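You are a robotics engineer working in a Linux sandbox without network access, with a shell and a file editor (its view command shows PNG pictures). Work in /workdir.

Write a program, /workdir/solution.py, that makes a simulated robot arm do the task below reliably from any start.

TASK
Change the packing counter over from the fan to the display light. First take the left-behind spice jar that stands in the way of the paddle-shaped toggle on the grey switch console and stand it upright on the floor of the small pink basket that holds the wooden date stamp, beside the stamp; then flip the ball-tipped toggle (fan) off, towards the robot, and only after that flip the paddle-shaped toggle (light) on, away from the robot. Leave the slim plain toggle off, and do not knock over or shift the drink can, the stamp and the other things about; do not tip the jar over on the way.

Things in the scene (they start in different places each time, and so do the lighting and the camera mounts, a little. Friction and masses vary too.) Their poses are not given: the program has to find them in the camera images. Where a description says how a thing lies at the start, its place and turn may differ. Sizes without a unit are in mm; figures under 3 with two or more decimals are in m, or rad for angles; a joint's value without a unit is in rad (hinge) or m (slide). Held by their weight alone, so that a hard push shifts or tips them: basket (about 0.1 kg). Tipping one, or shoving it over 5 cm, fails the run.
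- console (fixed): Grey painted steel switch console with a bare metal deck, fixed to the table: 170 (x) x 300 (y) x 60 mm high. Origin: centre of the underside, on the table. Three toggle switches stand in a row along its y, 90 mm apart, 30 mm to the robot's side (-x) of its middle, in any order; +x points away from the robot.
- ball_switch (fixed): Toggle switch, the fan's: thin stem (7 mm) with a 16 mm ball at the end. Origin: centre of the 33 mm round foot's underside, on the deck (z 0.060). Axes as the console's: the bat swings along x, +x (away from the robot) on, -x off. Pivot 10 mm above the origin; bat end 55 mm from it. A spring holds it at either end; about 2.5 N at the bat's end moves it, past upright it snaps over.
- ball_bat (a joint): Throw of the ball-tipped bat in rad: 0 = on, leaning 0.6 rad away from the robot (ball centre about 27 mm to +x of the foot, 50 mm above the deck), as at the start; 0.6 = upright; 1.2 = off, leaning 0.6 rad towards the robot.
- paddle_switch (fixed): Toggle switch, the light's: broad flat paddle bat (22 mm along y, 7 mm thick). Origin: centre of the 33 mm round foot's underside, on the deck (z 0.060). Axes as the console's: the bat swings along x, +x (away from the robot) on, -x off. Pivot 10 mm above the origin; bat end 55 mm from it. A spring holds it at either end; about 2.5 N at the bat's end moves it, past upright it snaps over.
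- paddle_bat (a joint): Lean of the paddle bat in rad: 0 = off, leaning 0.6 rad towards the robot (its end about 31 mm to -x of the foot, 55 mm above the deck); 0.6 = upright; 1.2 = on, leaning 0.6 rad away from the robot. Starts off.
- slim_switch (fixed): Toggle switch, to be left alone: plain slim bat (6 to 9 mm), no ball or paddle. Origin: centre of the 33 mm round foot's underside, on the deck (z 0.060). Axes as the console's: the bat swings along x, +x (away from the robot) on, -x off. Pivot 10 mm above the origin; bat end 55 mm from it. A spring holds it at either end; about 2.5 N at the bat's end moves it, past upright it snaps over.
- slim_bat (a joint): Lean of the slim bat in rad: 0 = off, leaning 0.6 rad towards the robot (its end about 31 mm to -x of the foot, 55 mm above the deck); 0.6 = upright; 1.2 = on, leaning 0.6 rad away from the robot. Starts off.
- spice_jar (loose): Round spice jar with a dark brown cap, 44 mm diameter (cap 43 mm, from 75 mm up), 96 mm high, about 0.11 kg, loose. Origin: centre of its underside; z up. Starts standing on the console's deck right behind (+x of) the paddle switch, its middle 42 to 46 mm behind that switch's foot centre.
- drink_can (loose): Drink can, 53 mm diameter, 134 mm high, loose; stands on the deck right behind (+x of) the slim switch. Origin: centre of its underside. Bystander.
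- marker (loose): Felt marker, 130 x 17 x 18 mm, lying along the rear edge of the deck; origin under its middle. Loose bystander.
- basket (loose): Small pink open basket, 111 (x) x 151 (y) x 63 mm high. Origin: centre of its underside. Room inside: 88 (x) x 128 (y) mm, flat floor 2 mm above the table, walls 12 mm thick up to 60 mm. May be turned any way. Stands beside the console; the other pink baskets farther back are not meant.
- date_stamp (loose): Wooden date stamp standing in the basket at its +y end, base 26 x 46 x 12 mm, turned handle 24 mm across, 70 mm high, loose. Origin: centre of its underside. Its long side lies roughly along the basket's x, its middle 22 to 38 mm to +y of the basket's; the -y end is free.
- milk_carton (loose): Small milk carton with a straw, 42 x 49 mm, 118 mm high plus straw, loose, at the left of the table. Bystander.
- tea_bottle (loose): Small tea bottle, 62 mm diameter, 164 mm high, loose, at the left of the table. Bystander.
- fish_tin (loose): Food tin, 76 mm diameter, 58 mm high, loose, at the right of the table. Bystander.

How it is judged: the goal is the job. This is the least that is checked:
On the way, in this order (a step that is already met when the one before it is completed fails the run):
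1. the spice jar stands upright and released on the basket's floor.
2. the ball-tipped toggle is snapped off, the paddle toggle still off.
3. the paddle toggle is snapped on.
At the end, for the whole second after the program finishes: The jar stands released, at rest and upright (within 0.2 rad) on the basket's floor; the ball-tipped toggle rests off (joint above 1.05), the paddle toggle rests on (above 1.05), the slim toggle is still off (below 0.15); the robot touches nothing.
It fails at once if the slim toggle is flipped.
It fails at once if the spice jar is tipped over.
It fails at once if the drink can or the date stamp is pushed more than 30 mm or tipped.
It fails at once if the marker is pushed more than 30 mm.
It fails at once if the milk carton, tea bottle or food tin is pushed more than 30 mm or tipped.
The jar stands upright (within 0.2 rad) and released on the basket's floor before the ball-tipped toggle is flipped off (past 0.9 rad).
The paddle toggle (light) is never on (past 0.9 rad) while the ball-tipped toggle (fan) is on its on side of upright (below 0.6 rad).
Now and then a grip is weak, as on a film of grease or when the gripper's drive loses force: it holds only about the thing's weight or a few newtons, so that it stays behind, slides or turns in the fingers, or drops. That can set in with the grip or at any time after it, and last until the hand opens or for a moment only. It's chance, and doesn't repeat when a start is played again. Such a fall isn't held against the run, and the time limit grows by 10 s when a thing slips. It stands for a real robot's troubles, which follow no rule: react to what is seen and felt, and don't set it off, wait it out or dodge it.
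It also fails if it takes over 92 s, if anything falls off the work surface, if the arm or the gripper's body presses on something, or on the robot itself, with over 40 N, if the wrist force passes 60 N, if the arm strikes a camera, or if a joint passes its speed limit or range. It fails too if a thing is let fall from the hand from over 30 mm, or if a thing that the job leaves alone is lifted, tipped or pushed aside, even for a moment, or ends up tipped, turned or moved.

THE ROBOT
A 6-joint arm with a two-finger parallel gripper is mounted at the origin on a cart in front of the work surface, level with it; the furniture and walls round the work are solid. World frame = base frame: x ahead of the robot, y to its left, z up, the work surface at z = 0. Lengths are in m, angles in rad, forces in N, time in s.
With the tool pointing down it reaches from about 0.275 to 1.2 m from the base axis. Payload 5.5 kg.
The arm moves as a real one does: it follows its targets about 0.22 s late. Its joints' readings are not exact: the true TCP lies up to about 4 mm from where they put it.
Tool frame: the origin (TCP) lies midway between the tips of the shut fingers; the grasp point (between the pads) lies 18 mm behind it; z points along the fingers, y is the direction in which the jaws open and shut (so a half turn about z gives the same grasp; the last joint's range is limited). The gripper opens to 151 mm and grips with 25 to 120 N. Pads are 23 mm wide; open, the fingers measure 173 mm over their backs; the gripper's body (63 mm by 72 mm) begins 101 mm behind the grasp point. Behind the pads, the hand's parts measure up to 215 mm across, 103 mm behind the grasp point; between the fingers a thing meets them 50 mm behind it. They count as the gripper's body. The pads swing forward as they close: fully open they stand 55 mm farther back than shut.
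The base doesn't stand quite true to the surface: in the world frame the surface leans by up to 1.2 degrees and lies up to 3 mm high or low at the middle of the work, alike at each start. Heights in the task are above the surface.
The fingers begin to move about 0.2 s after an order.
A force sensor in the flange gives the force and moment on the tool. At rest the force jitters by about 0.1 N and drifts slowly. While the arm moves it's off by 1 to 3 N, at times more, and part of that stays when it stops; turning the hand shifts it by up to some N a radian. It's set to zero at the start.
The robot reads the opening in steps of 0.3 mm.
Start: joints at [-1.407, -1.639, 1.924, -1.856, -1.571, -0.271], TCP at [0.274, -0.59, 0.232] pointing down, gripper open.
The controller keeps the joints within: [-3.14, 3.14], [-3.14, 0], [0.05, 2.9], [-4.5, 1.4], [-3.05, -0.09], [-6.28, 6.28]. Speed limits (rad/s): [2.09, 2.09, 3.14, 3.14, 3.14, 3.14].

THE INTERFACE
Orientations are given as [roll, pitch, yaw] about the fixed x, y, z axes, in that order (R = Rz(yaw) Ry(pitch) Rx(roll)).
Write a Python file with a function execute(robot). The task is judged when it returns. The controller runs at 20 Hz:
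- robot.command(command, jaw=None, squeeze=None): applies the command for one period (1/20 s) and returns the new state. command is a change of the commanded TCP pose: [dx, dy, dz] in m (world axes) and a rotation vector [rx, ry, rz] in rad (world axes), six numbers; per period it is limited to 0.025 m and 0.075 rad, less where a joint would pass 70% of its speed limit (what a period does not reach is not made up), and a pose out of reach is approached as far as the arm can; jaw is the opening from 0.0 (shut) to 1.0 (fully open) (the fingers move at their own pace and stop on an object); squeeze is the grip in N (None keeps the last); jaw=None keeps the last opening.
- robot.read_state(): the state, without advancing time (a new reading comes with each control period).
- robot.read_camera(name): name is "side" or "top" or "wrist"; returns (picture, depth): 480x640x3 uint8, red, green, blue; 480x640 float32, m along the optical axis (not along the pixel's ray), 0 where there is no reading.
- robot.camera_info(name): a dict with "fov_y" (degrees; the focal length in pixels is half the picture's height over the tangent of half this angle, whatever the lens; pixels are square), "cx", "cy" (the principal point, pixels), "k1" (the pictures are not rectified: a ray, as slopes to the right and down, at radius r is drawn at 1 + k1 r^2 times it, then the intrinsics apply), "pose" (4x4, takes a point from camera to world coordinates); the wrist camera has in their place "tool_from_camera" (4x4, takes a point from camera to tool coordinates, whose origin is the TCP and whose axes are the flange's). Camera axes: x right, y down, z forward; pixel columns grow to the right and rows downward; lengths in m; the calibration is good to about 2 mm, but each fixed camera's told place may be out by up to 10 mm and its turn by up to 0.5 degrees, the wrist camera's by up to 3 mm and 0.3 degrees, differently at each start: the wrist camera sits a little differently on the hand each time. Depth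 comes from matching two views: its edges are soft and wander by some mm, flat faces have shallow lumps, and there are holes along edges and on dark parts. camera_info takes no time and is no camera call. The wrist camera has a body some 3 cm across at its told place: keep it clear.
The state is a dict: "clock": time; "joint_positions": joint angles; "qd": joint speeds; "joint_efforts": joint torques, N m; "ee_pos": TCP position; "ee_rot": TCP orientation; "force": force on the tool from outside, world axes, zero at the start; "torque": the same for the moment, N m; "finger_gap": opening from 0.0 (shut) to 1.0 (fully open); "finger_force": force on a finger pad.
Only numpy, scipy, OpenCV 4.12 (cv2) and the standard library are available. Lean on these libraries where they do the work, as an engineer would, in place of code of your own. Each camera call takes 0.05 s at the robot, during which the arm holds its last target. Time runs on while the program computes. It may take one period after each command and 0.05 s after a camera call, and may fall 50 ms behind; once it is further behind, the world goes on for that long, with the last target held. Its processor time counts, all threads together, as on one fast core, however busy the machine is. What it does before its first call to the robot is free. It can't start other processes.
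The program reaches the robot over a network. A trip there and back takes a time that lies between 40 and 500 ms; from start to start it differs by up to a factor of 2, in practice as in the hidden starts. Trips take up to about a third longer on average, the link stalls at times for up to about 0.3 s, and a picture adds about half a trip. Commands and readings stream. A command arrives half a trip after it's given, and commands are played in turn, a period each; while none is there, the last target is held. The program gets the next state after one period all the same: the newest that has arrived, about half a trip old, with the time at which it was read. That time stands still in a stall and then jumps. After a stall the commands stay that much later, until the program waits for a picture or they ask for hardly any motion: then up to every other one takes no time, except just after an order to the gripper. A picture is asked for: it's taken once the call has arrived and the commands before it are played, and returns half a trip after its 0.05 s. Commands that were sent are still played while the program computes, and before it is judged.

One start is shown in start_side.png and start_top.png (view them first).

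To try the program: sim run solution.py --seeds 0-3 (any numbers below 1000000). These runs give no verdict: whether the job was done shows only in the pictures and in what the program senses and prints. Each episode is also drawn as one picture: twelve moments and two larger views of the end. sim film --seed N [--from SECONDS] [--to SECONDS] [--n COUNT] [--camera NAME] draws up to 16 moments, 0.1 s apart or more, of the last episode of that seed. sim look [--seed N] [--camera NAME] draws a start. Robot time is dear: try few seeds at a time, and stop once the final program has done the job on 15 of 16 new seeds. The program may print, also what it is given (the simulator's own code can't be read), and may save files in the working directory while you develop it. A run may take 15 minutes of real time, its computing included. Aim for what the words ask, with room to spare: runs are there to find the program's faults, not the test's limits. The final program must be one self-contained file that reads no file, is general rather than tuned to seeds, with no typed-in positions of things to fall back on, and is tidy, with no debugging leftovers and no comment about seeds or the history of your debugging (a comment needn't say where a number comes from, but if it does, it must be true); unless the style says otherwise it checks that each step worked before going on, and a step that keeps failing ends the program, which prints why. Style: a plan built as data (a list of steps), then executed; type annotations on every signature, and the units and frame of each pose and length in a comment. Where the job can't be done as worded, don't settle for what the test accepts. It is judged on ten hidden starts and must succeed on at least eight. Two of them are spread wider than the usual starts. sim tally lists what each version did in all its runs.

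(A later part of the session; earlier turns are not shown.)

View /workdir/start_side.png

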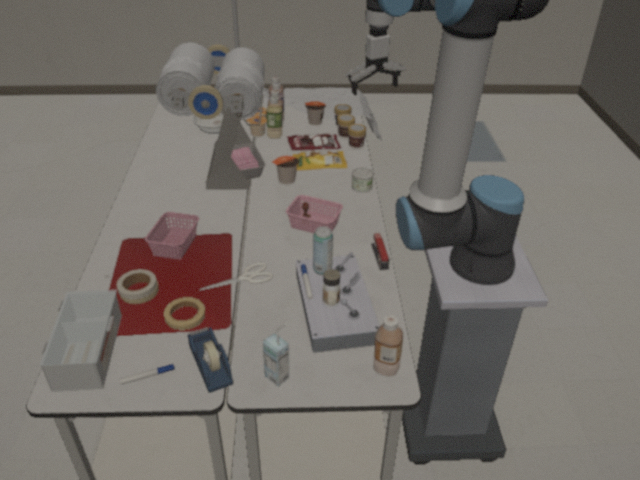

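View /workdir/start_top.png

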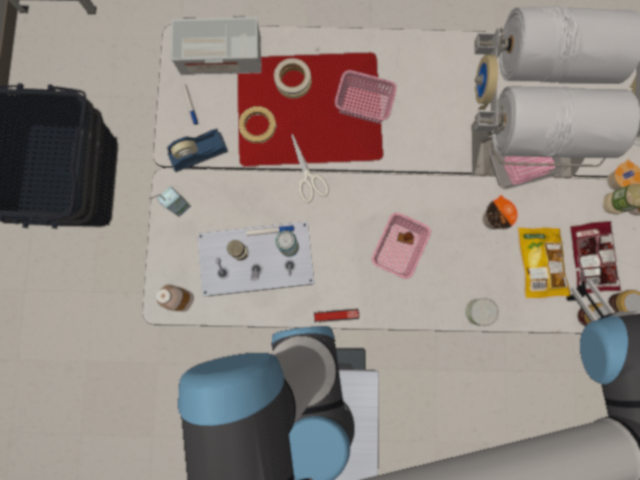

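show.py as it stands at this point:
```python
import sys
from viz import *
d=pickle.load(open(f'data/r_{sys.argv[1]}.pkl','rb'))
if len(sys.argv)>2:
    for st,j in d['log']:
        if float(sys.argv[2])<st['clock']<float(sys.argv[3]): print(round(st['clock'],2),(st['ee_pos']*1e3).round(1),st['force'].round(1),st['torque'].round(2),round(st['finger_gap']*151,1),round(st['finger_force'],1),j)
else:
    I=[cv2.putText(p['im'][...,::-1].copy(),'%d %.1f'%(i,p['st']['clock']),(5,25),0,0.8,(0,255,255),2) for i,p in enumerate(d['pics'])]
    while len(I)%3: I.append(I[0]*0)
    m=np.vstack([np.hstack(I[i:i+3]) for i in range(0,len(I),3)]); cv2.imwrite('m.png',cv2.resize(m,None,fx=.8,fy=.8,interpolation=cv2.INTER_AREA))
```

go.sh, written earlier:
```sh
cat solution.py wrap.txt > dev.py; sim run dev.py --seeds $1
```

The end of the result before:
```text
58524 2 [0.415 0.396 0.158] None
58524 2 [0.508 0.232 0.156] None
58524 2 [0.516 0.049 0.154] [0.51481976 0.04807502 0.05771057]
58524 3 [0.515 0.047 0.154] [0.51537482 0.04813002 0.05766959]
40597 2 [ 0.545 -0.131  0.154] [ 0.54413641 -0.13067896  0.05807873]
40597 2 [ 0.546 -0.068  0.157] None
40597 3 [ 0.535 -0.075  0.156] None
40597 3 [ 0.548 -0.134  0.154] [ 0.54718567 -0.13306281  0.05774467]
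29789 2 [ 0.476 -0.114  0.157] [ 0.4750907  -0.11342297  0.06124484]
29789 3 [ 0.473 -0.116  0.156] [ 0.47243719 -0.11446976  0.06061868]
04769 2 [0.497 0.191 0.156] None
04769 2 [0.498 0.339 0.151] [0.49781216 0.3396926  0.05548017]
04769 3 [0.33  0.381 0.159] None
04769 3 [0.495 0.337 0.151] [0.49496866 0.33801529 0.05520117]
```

```bash
cd /workdir; sh go.sh 1-4
```

```text
seed 1: ran (52.76 s, 2.09 s of it while the program computed)
  peaks (forces smoothed over 0.04 s; joint_speed as a share of its limit): {'wrist_N': 12.83, 'joint_speed': 0.49}
  printed:
    survey the counter: done at 0.0 s
    basket 0.8273622989654541 [ 0.013 -0.003] -0.03490658503988659 0.036059186743530314 [ 0.         -0.02047041  0.002     ]
    measure the basket: done at 5.4 s
    deck 0.7281614542007446 [ 0.005 -0.009] -0.017453292519943295 {'ball': -0.09, 'paddle': 0.0, 'slim': 0.09}
    measure the console: done at 8.3 s
    jar [ 0.53550545 -0.1225169   0.05974166] [ 0.53737146 -0.12374847  0.05951896]
    find the jar: done at 11.9 s
    inhand [ 0.0012 -0.      0.0564] -0.001 0.0382 1302
    pick up the jar: done at 16.1 s
    route 0.05 [ 0.53749598 -0.12476769  0.07412467] [ 0.65 -0.13] [ 0.54250588  0.25382365 -0.00074705]
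    inhand [ 0.0012 -0.      0.0564] 0.0 0.0376 1279
    carry the jar: done at 21.9 s
    inhand [ 0.0012 -0.      0.0564] 0.001 0.0378 1296
    touch [0.5578907  0.24656891 0.05655686]
    placed [ 0.54250588  0.25382365 -0.00074705] [ 5.45969116e-01  2.53260391e-01 -5.26321088e-04]
    stand the jar in the basket: done at 29.5 s
    switch the fan off: done at 41.2 s
    switch the light on: done at 51.2 s
    log 40597
seed 2: ran (48.83 s, 1.73 s of it while the program computed)
  peaks (forces smoothed over 0.04 s; joint_speed as a share of its limit): {'wrist_N': 13.97, 'joint_speed': 0.34}
  printed:
    survey the counter: done at 0.0 s
    basket 0.7934280037879944 [-0.003 -0.005] 0.06981317007977318 -0.02901359052131118 [ 0.        -0.0239932  0.002    ]
    measure the basket: done at 4.3 s
    deck 0.7285557389259338 [-0.009 -0.001] 0.06981317007977318 {'paddle': -0.09, 'ball': 0.0, 'slim': 0.09}
    measure the console: done at 7.0 s
    jar [0.51410258 0.04743671 0.06019747] [0.51484796 0.04804433 0.0601275 ]
    find the jar: done at 10.5 s
    inhand [0.0005 0.     0.0562] 0.004 0.0377 1278
    pick up the jar: done at 14.6 s
    route 0.05 [0.51463833 0.0476031  0.07487878] [ 0.49348926 -0.07103889] [ 0.47234019 -0.18968088  0.00208563]
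    inhand [0.0011 0.     0.0563] 0.003 0.0381 1307
    carry the jar: done at 18.9 s
    inhand [0.0005 0.     0.0563] 0.004 0.0386 1296
    touch [ 0.48779597 -0.19073185  0.05554665]
    placed [ 0.47234019 -0.18968088  0.00208563] [ 0.47218781 -0.19011223  0.00241284]
    stand the jar in the basket: done at 25.9 s
    switch the fan off: done at 37.3 s
    switch the light on: done at 47.3 s
    log 58524
seed 3: ran (51.96 s, 1.76 s of it while the program computed)
  peaks (forces smoothed over 0.04 s; joint_speed as a share of its limit): {'wrist_N': 14.24, 'joint_speed': 0.44}
  printed:
    survey the counter: done at 0.0 s
    basket 0.8037037253379822 [0.009 0.007] -0.03490658503988659 -0.03467888914458444 [ 0.         -0.02116056  0.002     ]
    measure the basket: done at 5.2 s
    deck 0.7307514548301697 [0.001 0.011] -0.03490658503988659 {'ball': -0.09, 'slim': 0.0, 'paddle': 0.09}
    measure the console: done at 7.8 s
    jar [ 0.46779296 -0.12269629  0.05928445] [ 0.46602731 -0.12399635  0.05857178]
    find the jar: done at 11.4 s
    inhand [ 0.0006 -0.      0.0565] -0.001 0.0373 1290
    pick up the jar: done at 15.8 s
    route 0.05 [ 0.46574951 -0.12450002  0.07307448] [ 0.45 -0.03] [ 4.09855958e-01  9.75160636e-02 -8.52252412e-05]
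    inhand [ 0.0008 -0.      0.0565] -0.001 0.037 1285
    carry the jar: done at 20.2 s
    inhand [0.0008 0.     0.0565] 0.002 0.0376 1301
    touch [0.42312798 0.10980317 0.06029052]
    placed [ 4.09855958e-01  9.75160636e-02 -8.52252412e-05] [ 0.41068539  0.09861298 -0.00058787]
    stand the jar in the basket: done at 28.2 s
    switch the fan off: done at 40.0 s
    switch the light on: done at 50.5 s
    log 29789
seed 4: ran (49.18 s, 1.52 s of it while the program computed)
  peaks (forces smoothed over 0.04 s; joint_speed as a share of its limit): {'wrist_N': 12.67, 'joint_speed': 0.53}
  printed:
    survey the counter: done at 0.0 s
    basket 0.7878894209861755 [ 0.007 -0.017] 0.06981317007977318 -0.037875636567541913 [ 0.         -0.01956218  0.002     ]
    measure the basket: done at 3.6 s
    deck 0.7101733684539795 [ 0.005 -0.003] -0.017453292519943295 {'slim': -0.09, 'ball': 0.0, 'paddle': 0.09}
    measure the console: done at 6.7 s
    jar [0.48915142 0.34410487 0.06014218] [0.48657458 0.34231616 0.05987051]
    find the jar: done at 10.3 s
    inhand [0.0001 0.     0.0558] 0.0 0.0386 1308
    pick up the jar: done at 14.3 s
    route 0.05 [0.48633606 0.34226882 0.07507346] [0.57 0.19] [ 0.44126493 -0.18355171  0.00325773]
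    inhand [-0.0001  0.      0.0558] 0.003 0.0375 1278
    carry the jar: done at 20.2 s
    inhand [-0.0002  0.      0.0558] 0.003 0.0382 1302
    touch [ 0.43929457 -0.18684343  0.05347299]
    placed [ 0.44126493 -0.18355171  0.00325773] [ 0.44191193 -0.1843443   0.00406268]
    stand the jar in the basket: done at 26.6 s
    switch the fan off: done at 38.0 s
    switch the light on: done at 47.7 s
    log 04769
seed 1 drawn, picture: /workdir/pics/film_15_1.png
seed 2 drawn, picture: /workdir/pics/film_15_2.png
seed 3 drawn, picture: /workdir/pics/film_15_3.png
seed 4 drawn, picture: /workdir/pics/film_15_4.png
4 run
```

```bash
cd /workdir; python3 show.py 04769; python3 show.py 04769 26.6 48 | awk 'NR%3==0' | cut -c1-90
```

View /workdir/m.png

View /workdir/pics/film_15_1.png

```text
26.81 [ 439.2 -186.8  147.3] [ 1.9 -0.9 -1. ] [-0.04 -0.13 -0.  ] 60.0 0.0 None
26.96 [ 439.2 -186.8  147.4] [ 2.  -0.9 -1.1] [-0.04 -0.11  0.  ] 60.0 0.0 None
27.11 [ 439.1 -186.7  149.3] [ 2.3 -0.7 -1.6] [-0.04 -0.14  0.01] 44.4 0.0 None
27.25 [ 439.1 -186.7  160.5] [ 2.7 -0.9 -1.5] [-0.06 -0.13  0.01] 21.6 0.0 None
27.4 [ 439.5 -187.   187.3] [ 2.3 -0.4 -3.2] [-0.05 -0.13  0.01] 0.3 0.0 None
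27.56 [ 439.9 -187.5  221.8] [ 2.1 -1.   1.2] [-0.07 -0.13  0.03] 0.0 0.0 None
27.7 [ 439.8 -187.3  241.8] [ 2.2 -0.6  0.8] [-0.05 -0.12  0.03] 0.0 0.0 None
27.86 [ 439.6 -186.3  250.3] [ 2.7 -1.8  0.7] [-0.15 -0.09  0.02] 0.0 0.0 None
28.0 [ 440.6 -178.7  252.4] [ 1.2 -3.4  0.2] [-0.34 -0.07  0.02] 0.0 0.0 None
28.15 [ 444.6 -153.6  253.2] [ 2.7 -1.3 -1.2] [-0.29 -0.07  0.02] 0.0 0.0 None
28.31 [ 451.6 -109.9  253.5] [ 2.9 -3.7  1.4] [-0.15 -0.1   0.02] 0.0 0.0 None
28.46 [459.  -61.7 253.8] [ 2.3 -0.3 -0.3] [-0.06 -0.09  0.03] 0.0 0.0 None
28.61 [466.3 -11.6 253.9] [0.3 0.9 1. ] [-0.03 -0.06  0.  ] 0.0 0.0 None
28.75 [473.2  36.3 254.2] [ 2.9 -1.2  1.2] [-0.03 -0.05 -0.  ] 0.0 0.0 None
28.91 [480.9  89.9 254.4] [ 1.2  2.1 -0.4] [-0.01 -0.05 -0.  ] 0.0 0.0 None
29.06 [488.1 140.8 254.7] [ 0.2 -0.4 -0.3] [ 0.03 -0.05 -0.01] 0.0 0.0 None
29.21 [494.9 189.8 255. ] [-0.5  2.5  0.9] [ 0.18 -0.07 -0.02] -0.0 0.0 None
29.35 [499.3 226.1 255. ] [-1.1  1.9  0.2] [ 0.31 -0.06 -0.02] 0.0 0.0 None
29.5 [501.4 246.2 254.8] [-0.1  2.  -0.8] [ 0.2  -0.04 -0.  ] 0.0 0.0 None
29.66 [502.2 253.4 253. ] [0.4 1.5 0.3] [ 0.07 -0.04  0.  ] 0.0 0.0 None
29.81 [502.7 255.3 240.7] [1.  1.2 1.9] [ 0.06 -0.03 -0.02] 0.0 0.0 None
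29.95 [503.2 255.9 213.3] [0.2 2.1 1.3] [ 0.07 -0.04 -0.  ] 0.0 0.0 None
30.1 [503.  255.9 178.9] [-1.2  1.7 -0.4] [ 0.05 -0.03  0.01] 0.0 0.0 None
30.25 [502.4 255.9 156.7] [ 0.1  2.3 -1.2] [ 0.04 -0.03 -0.01] 0.0 0.0 None
30.4 [502.2 255.9 148.1] [-0.2  2.1 -0.9] [ 0.03 -0.05 -0.02] -0.0 0.0 None
30.56 [502.3 255.9 145.6] [0.  2.5 0.3] [ 0.08 -0.03 -0.02] 0.0 0.0 None
30.71 [502.3 255.9 145. ] [-0.   2.4  0.4] [ 0.06 -0.03 -0.02] 0.0 0.0 None
30.86 [502.3 255.9 144.8] [0.1 2.9 0.3] [ 0.07 -0.01 -0.02] 0.0 0.0 None
31.01 [502.3 255.9 144.6] [-0.5  2.5 -0. ] [ 0.06 -0.02 -0.01] -0.0 0.0 None
31.15 [502.4 255.9 142.6] [0.3 2.4 0.7] [ 0.03 -0.04 -0.  ] 0.0 0.0 None
31.31 [502.3 256.  135.1] [-0.5  1.1  1.9] [ 0.04 -0.03 -0.01] 0.0 0.0 None
31.46 [502.2 256.  123.5] [-0.8  2.1  0.8] [ 0.05 -0.02 -0.01] 0.0 0.0 None
31.61 [501.9 256.1 110.1] [-0.3  2.2  0.3] [ 0.05 -0.04 -0.01] 0.0 0.0 None
31.76 [501.7 256.2  96.6] [-0.5  2.9  0.3] [ 0.06 -0.04 -0.  ] 0.0 0.0 None
31.9 [501.4 256.2  86.7] [ 0.1  1.6 -0.9] [ 0.04 -0.02 -0.  ] 0.0 0.0 None
32.06 [501.2 256.2  81.1] [-1.   1.6  0.4] [ 0.03 -0.01  0.01] 0.0 0.0 None
32.21 [501.3 256.2  79.4] [-0.4  1.8  0.4] [ 0.05 -0.03  0.  ] 0.0 0.0 None
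32.36 [501.3 256.3  78.9] [-0.2  2.3 -0.6] [ 0.04 -0.02 -0.01] 0.0 0.0 None
32.5 [501.3 256.3  78.8] [-0.6  2.1 -0.3] [ 0.06 -0.   -0.01] 0.0 0.0 None
32.65 [500.8 256.3  79.1] [-0.6  2.6 -0.2] [ 0.06 -0.04 -0.02] -0.0 0.0 None
32.81 [498.5 256.5  80.7] [-0.1  2.2 -0. ] [ 0.02 -0.05 -0.01] 0.0 0.0 None
32.96 [494.1 256.9  83.8] [-0.3  1.1  0.2] [ 0.04 -0.06 -0.01] -0.0 0.0 None
33.11 [488.7 257.3  87.7] [ 2.7  1.8 -2.3] [ 0.01 -0.94 -0.01] -0.0 1.1 None
33.25 [483.6 257.8  91.6] [ 4.   0.9 -0.6] [-0.12 -1.06 -0.02] -0.0 1.3 None
33.4 [478.5 258.2  95.1] [ 1.9  1.6 -2.3] [-0.07 -0.61 -0.02] -0.0 0.8 None
33.56 [475.3 258.5  97.2] [ 1.1  1.8 -1.3] [-0.03 -0.47 -0.01] -0.0 0.6 None
33.71 [474.2 258.6  98. ] [ 1.6  1.1 -1. ] [-0.   -0.47 -0.02] -0.0 0.5 None
33.86 [472.7 258.7  98.5] [ 2.3  2.4 -0.3] [ 0.   -0.6  -0.01] -0.0 0.7 None
34.0 [469.5 259.   99.5] [2.2 1.8 1.2] [-0.08 -0.64 -0.01] -0.0 0.8 None
34.16 [463.4 259.5 100.8] [1.1 1.4 0.2] [ 0.01 -0.24 -0.01] -0.0 0.3 None
34.3 [457.1 260.  102.1] [ 0.2  1.3 -0. ] [ 0.06 -0.   -0.02] -0.0 0.0 None
34.46 [451.  260.6 103.5] [ 0.1  2.1 -1.4] [ 0.03  0.01 -0.  ] 0.0 0.0 None
34.61 [447.7 260.9 104.3] [0.5 1.8 0.6] [ 0.04 -0.   -0.  ] 0.0 0.0 None
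34.76 [446.4 261.  104.5] [ 0.4  1.8 -0.6] [ 0.03 -0.01 -0.  ] 0.0 0.0 None
34.9 [446.  261.  104.6] [ 0.2  1.7 -0.5] [ 0.03 -0.03  0.  ] -0.0 0.0 None
35.05 [445.9 261.  104.7] [ 0.7  1.9 -0.4] [ 0.02 -0.05 -0.02] 0.0 0.0 None
35.2 [446.1 260.9 105.7] [-0.2  1.6 -0.2] [ 0.03 -0.01 -0.01] 0.0 0.0 None
35.35 [447.3 260.8 110.6] [-0.6  1.4 -2.2] [ 0.03 -0.01 -0.01] 0.0 0.0 None
35.5 [450.  260.6 120.4] [0.1 2.5 0.3] [ 0.04 -0.05 -0.02] 0.0 0.0 None
35.66 [453.2 260.3 132.4] [-0.2  2.7  0.3] [ 0.03 -0.03 -0.01] -0.0 0.0 None
35.8 [455.3 260.1 140.2] [ 0.5  2.6 -0.7] [ 0.02 -0.05 -0.  ] -0.0 0.0 None
35.96 [456.2 260.  144.2] [-0.1  1.5 -0.5] [ 0.06 -0.07 -0.02] 0.0 0.0 None
36.1 [456.3 259.9 148.7] [-0.4  3.3 -2. ] [ 0.05 -0.05 -0.02] -0.0 0.0 None
36.25 [456.7 259.8 165.8] [ 1.2  2.3 -0.8] [ 0.05 -0.04 -0.02] 0.0 0.0 None
36.4 [457.8 259.7 193.6] [ 0.3  2.1 -0.1] [ 0.03 -0.06 -0.03] 0.0 0.0 1.0
36.56 [458.2 259.6 214.9] [0.2 2.  1.2] [ 0.04 -0.04 -0.02] 0.0 0.0 None
36.7 [457.9 259.5 222.4] [-0.4  2.1 -1.3] [ 0.03 -0.02 -0.02] -0.0 0.0 None
36.85 [457.7 259.4 228.3] [ 0.6  1.8 -1.6] [ 0.03 -0.04 -0.  ] 20.9 0.0 None
37.01 [458.  259.4 240.7] [ 0.5  1.6 -1. ] [ 0.04 -0.04 -0.01] 46.2 0.0 None
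37.16 [458.3 259.4 250.5] [-0.3  1.8 -0.6] [ 0.02 -0.05 -0.01] 70.3 0.0 None
37.27 [458.3 259.3 253.5] [-0.9  2.4  0.5] [ 0.04  0.01 -0.01] 87.8 0.0 None
37.27 [458.3 259.3 253.5] [-0.9  2.4  0.5] [ 0.04  0.01 -0.01] 87.8 0.0 None
37.6 [458.2 259.3 255.4] [-0.   2.6 -1.3] [ 0.06 -0.04 -0.02] 139.3 0.0 None
38.02 [458.2 259.3 255.5] [ 0.1  2.4 -1. ] [ 0.02 -0.03 -0.  ] 150.9 0.0 0.0
38.17 [458.2 259.3 255.5] [ 0.2  2.2 -1.1] [ 0.03 -0.04 -0.01] 150.9 0.0 None
38.33 [458.  259.5 255.5] [ 0.6  1.6 -1.5] [-0.02 -0.14 -0.01] 150.6 0.0 None
38.48 [455.4 263.5 255.5] [ 0.5  0.9 -0.6] [-0.16 -0.17 -0.01] 133.4 0.0 None
38.62 [445.5 279.1 255.7] [ 0.1 -0.8 -0. ] [-0.17 -0.15 -0.01] 110.0 0.0 None
38.77 [425.8 309.8 256.2] [-0.9  2.2 -1.9] [ 0.08 -0.03  0.01] 79.4 0.0 None
38.92 [409.2 334.8 256.7] [-1.7  1.8 -0.2] [ 0.2   0.07 -0.01] 56.5 0.0 None
39.08 [399.1 349.4 256.9] [-0.3  1.3  0.4] [0.13 0.04 0.  ] 31.2 0.0 None
39.22 [396.  353.8 255.5] [-0.4  1.8  1.2] [ 0.08  0.02 -0.  ] 8.4 0.0 None
39.37 [395.4 355.3 244. ] [-0.2  2.2  2.8] [ 0.05 -0.01 -0.01] 0.0 0.0 None
39.52 [395.6 355.9 213.6] [-0.   0.8  1.8] [ 0.06 -0.03 -0.02] 0.0 0.0 None
39.66 [395.3 355.9 182.8] [ 0.1  1.7 -0.5] [ 0.05 -0.01 -0.  ] 0.0 0.0 None
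39.82 [394.7 355.7 158.8] [-0.3  2.5 -0.5] [ 0.02 -0.04 -0.02] 0.0 0.0 None
39.97 [394.5 355.6 150.3] [-0.2  2.2  0.1] [ 0.05 -0.02 -0.02] 0.0 0.0 None
40.12 [394.6 355.6 147.8] [-0.3  1.8  0.4] [ 0.05 -0.03  0.  ] 0.0 0.0 None
40.19 [394.6 355.6 147.4] [-0.1  2.   0.2] [ 0.04 -0.04  0.  ] -0.0 0.0 None
40.42 [394.6 355.6 147. ] [0.1 1.7 0.4] [ 0.04 -0.03 -0.03] 0.0 0.0 None
40.58 [394.6 355.7 146.9] [0.5 1.4 0.8] [ 0.03 -0.03 -0.03] -0.0 0.0 None
40.73 [394.7 355.7 145. ] [0.4 1.5 0.9] [ 0.04 -0.03 -0.  ] 0.0 0.0 None
40.87 [394.6 355.8 138.9] [0.5 1.8 0.7] [ 0.05 -0.03 -0.02] 0.0 0.0 None
41.02 [394.5 355.8 127.7] [-0.5  2.1  0.8] [ 0.03 -0.03 -0.01] 0.0 0.0 None
41.17 [394.3 355.9 114.5] [-0.2  2.5  0.6] [ 0.03 -0.02 -0.02] 0.0 0.0 None
41.32 [394. 356. 101.] [0.6 2.2 0.1] [ 0.04 -0.01 -0.02] 0.0 0.0 None
41.47 [393.7 356.   89.9] [0.7 2.1 0.4] [ 0.06 -0.03 -0.02] -0.0 0.0 None
41.62 [393.6 356.   83.8] [-0.   1.6  0. ] [ 0.02 -0.04 -0.01] 0.0 0.0 None
41.77 [393.6 356.   81.7] [0.2 1.6 0.7] [ 0.04 -0.04 -0.03] -0.0 0.0 None
41.92 [393.6 356.   81.2] [0.4 1.4 0.4] [ 0.05 -0.04 -0.01] 0.0 0.0 None
42.07 [393.6 356.   81. ] [0.  1.9 0.7] [ 0.05 -0.02 -0.01] 0.0 0.0 None
42.23 [393.8 356.   81.1] [-0.3  1.9  0.6] [ 0.05 -0.   -0.  ] 0.0 0.0 None
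42.37 [394.9 355.8  81.9] [-1.   1.8  0.5] [ 0.04  0.02 -0.01] 0.0 0.0 None
42.52 [398.7 355.5  84.3] [-0.1  2.8 -0.3] [ 0.07 -0.01 -0.01] 0.0 0.0 None
42.67 [403.6 355.1  87.5] [-0.4  1.8  0.4] [ 0.03 -0.01 -0.01] 0.0 0.0 None
42.82 [409.  354.6  91.1] [-3.1  2.3  0.5] [ 0.3   1.11 -0.01] -0.0 1.5 None
42.98 [415. 354.  95.] [-1.8  2.1 -2. ] [ 0.13  0.53 -0.01] -0.0 0.8 None
43.12 [419.  353.7  97.7] [-1.1  2.  -1.8] [ 0.07  0.4  -0.01] -0.0 0.6 None
43.27 [420.8 353.5  98.9] [-1.8  1.8 -2. ] [ 0.11  0.38 -0.02] -0.0 0.5 None
43.42 [421.7 353.4  99.3] [-2.1  2.3 -1.1] [0.14 0.41 0.  ] -0.0 0.5 None
43.57 [424.2 353.2  99.9] [-1.2  2.2  1.1] [ 0.07  0.57 -0.01] -0.0 0.7 None
43.73 [429.5 352.8 101.1] [-1.   2.2 -0. ] [ 0.06  0.33 -0.  ] -0.0 0.4 None
43.88 [435.8 352.2 102.3] [ 0.   1.4 -1.5] [ 0.03  0.07 -0.02] -0.0 0.1 None
44.02 [442.3 351.7 103.6] [-0.5  2.2 -0. ] [ 0.04 -0.02 -0.01] -0.0 0.0 None
44.17 [446.8 351.3 104.5] [0.1 2.  0.2] [ 0.04 -0.05 -0.02] 0.0 0.0 None
44.33 [448.9 351.1 104.9] [-1.1  2.5 -0.2] [ 0.08 -0.02 -0.02] -0.0 0.0 None
44.48 [449.5 351.  105. ] [-0.8  2.7  0.3] [ 0.07  0.01 -0.  ] 0.0 0.0 None
44.62 [449.7 351.  105.1] [-0.7  2.7  0.4] [ 0.05 -0.   -0.01] 0.0 0.0 None
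44.77 [449.6 351.  105.4] [-0.5  2.3 -0. ] [ 0.05 -0.04 -0.01] 0.0 0.0 None
44.92 [448.8 351.  108.5] [-0.8  3.1 -0.5] [ 0.07 -0.04 -0.02] 0.0 0.0 None
45.07 [447.2 351.1 116.1] [-0.3  2.3 -1.2] [ 0.02 -0.07 -0.03] -0.0 0.0 None
45.22 [444.7 351.4 127.5] [-0.6  1.7 -0.3] [-0.   -0.01 -0.02] 0.0 0.0 None
45.37 [442.5 351.6 137.8] [-0.   1.9  1. ] [ 0.03 -0.02  0.  ] -0.0 0.0 None
45.52 [441.2 351.7 143.5] [-0.   2.1 -0.1] [ 0.03 -0.02 -0.02] -0.0 0.0 None
45.67 [440.6 351.6 146.6] [-0.3  1.6 -0.7] [ 0.02 -0.02 -0.01] 0.0 0.0 None
45.83 [440.4 351.4 157.9] [ 0.4  1.3 -0.8] [ 0.05 -0.02 -0.01] 0.0 0.0 None
45.98 [441.3 351.5 183.4] [-0.9  2.  -0. ] [ 0.04 -0.04 -0.01] -0.0 0.0 None
46.12 [442.  351.6 207.5] [0.8 1.7 1.4] [ 0.04 -0.02 -0.02] -0.0 0.0 None
46.27 [442.  351.4 220.6] [-0.6  1.5  0.6] [ 0.03 -0.03 -0.02] 0.0 0.0 None
46.42 [441.7 351.2 226.2] [-0.1  1.8 -2.5] [ 0.02 -0.04 -0.01] 11.6 0.0 None
46.58 [441.7 351.1 235.8] [-0.4  2.5  0.6] [ 0.05 -0.   -0.02] 35.6 0.0 None
46.73 [442.1 351.2 247.7] [-0.7  2.9 -0.1] [ 0.03 -0.04 -0.02] 59.7 0.0 None
46.87 [442.2 351.1 253.5] [0.6 2.6 0.1] [ 0.03 -0.02 -0.  ] 82.5 0.0 None
47.02 [442.1 351.1 255.5] [ 0.5  1.5 -0.1] [-0.01 -0.03 -0.02] 106.5 0.0 None
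47.17 [442.1 351.  256. ] [-0.2  0.6 -0.6] [ 0.01 -0.04  0.01] 131.2 0.0 None
47.32 [442.1 351.  256.2] [-0.   1.1 -0.5] [-0.   -0.03 -0.01] 148.4 0.0 None
```

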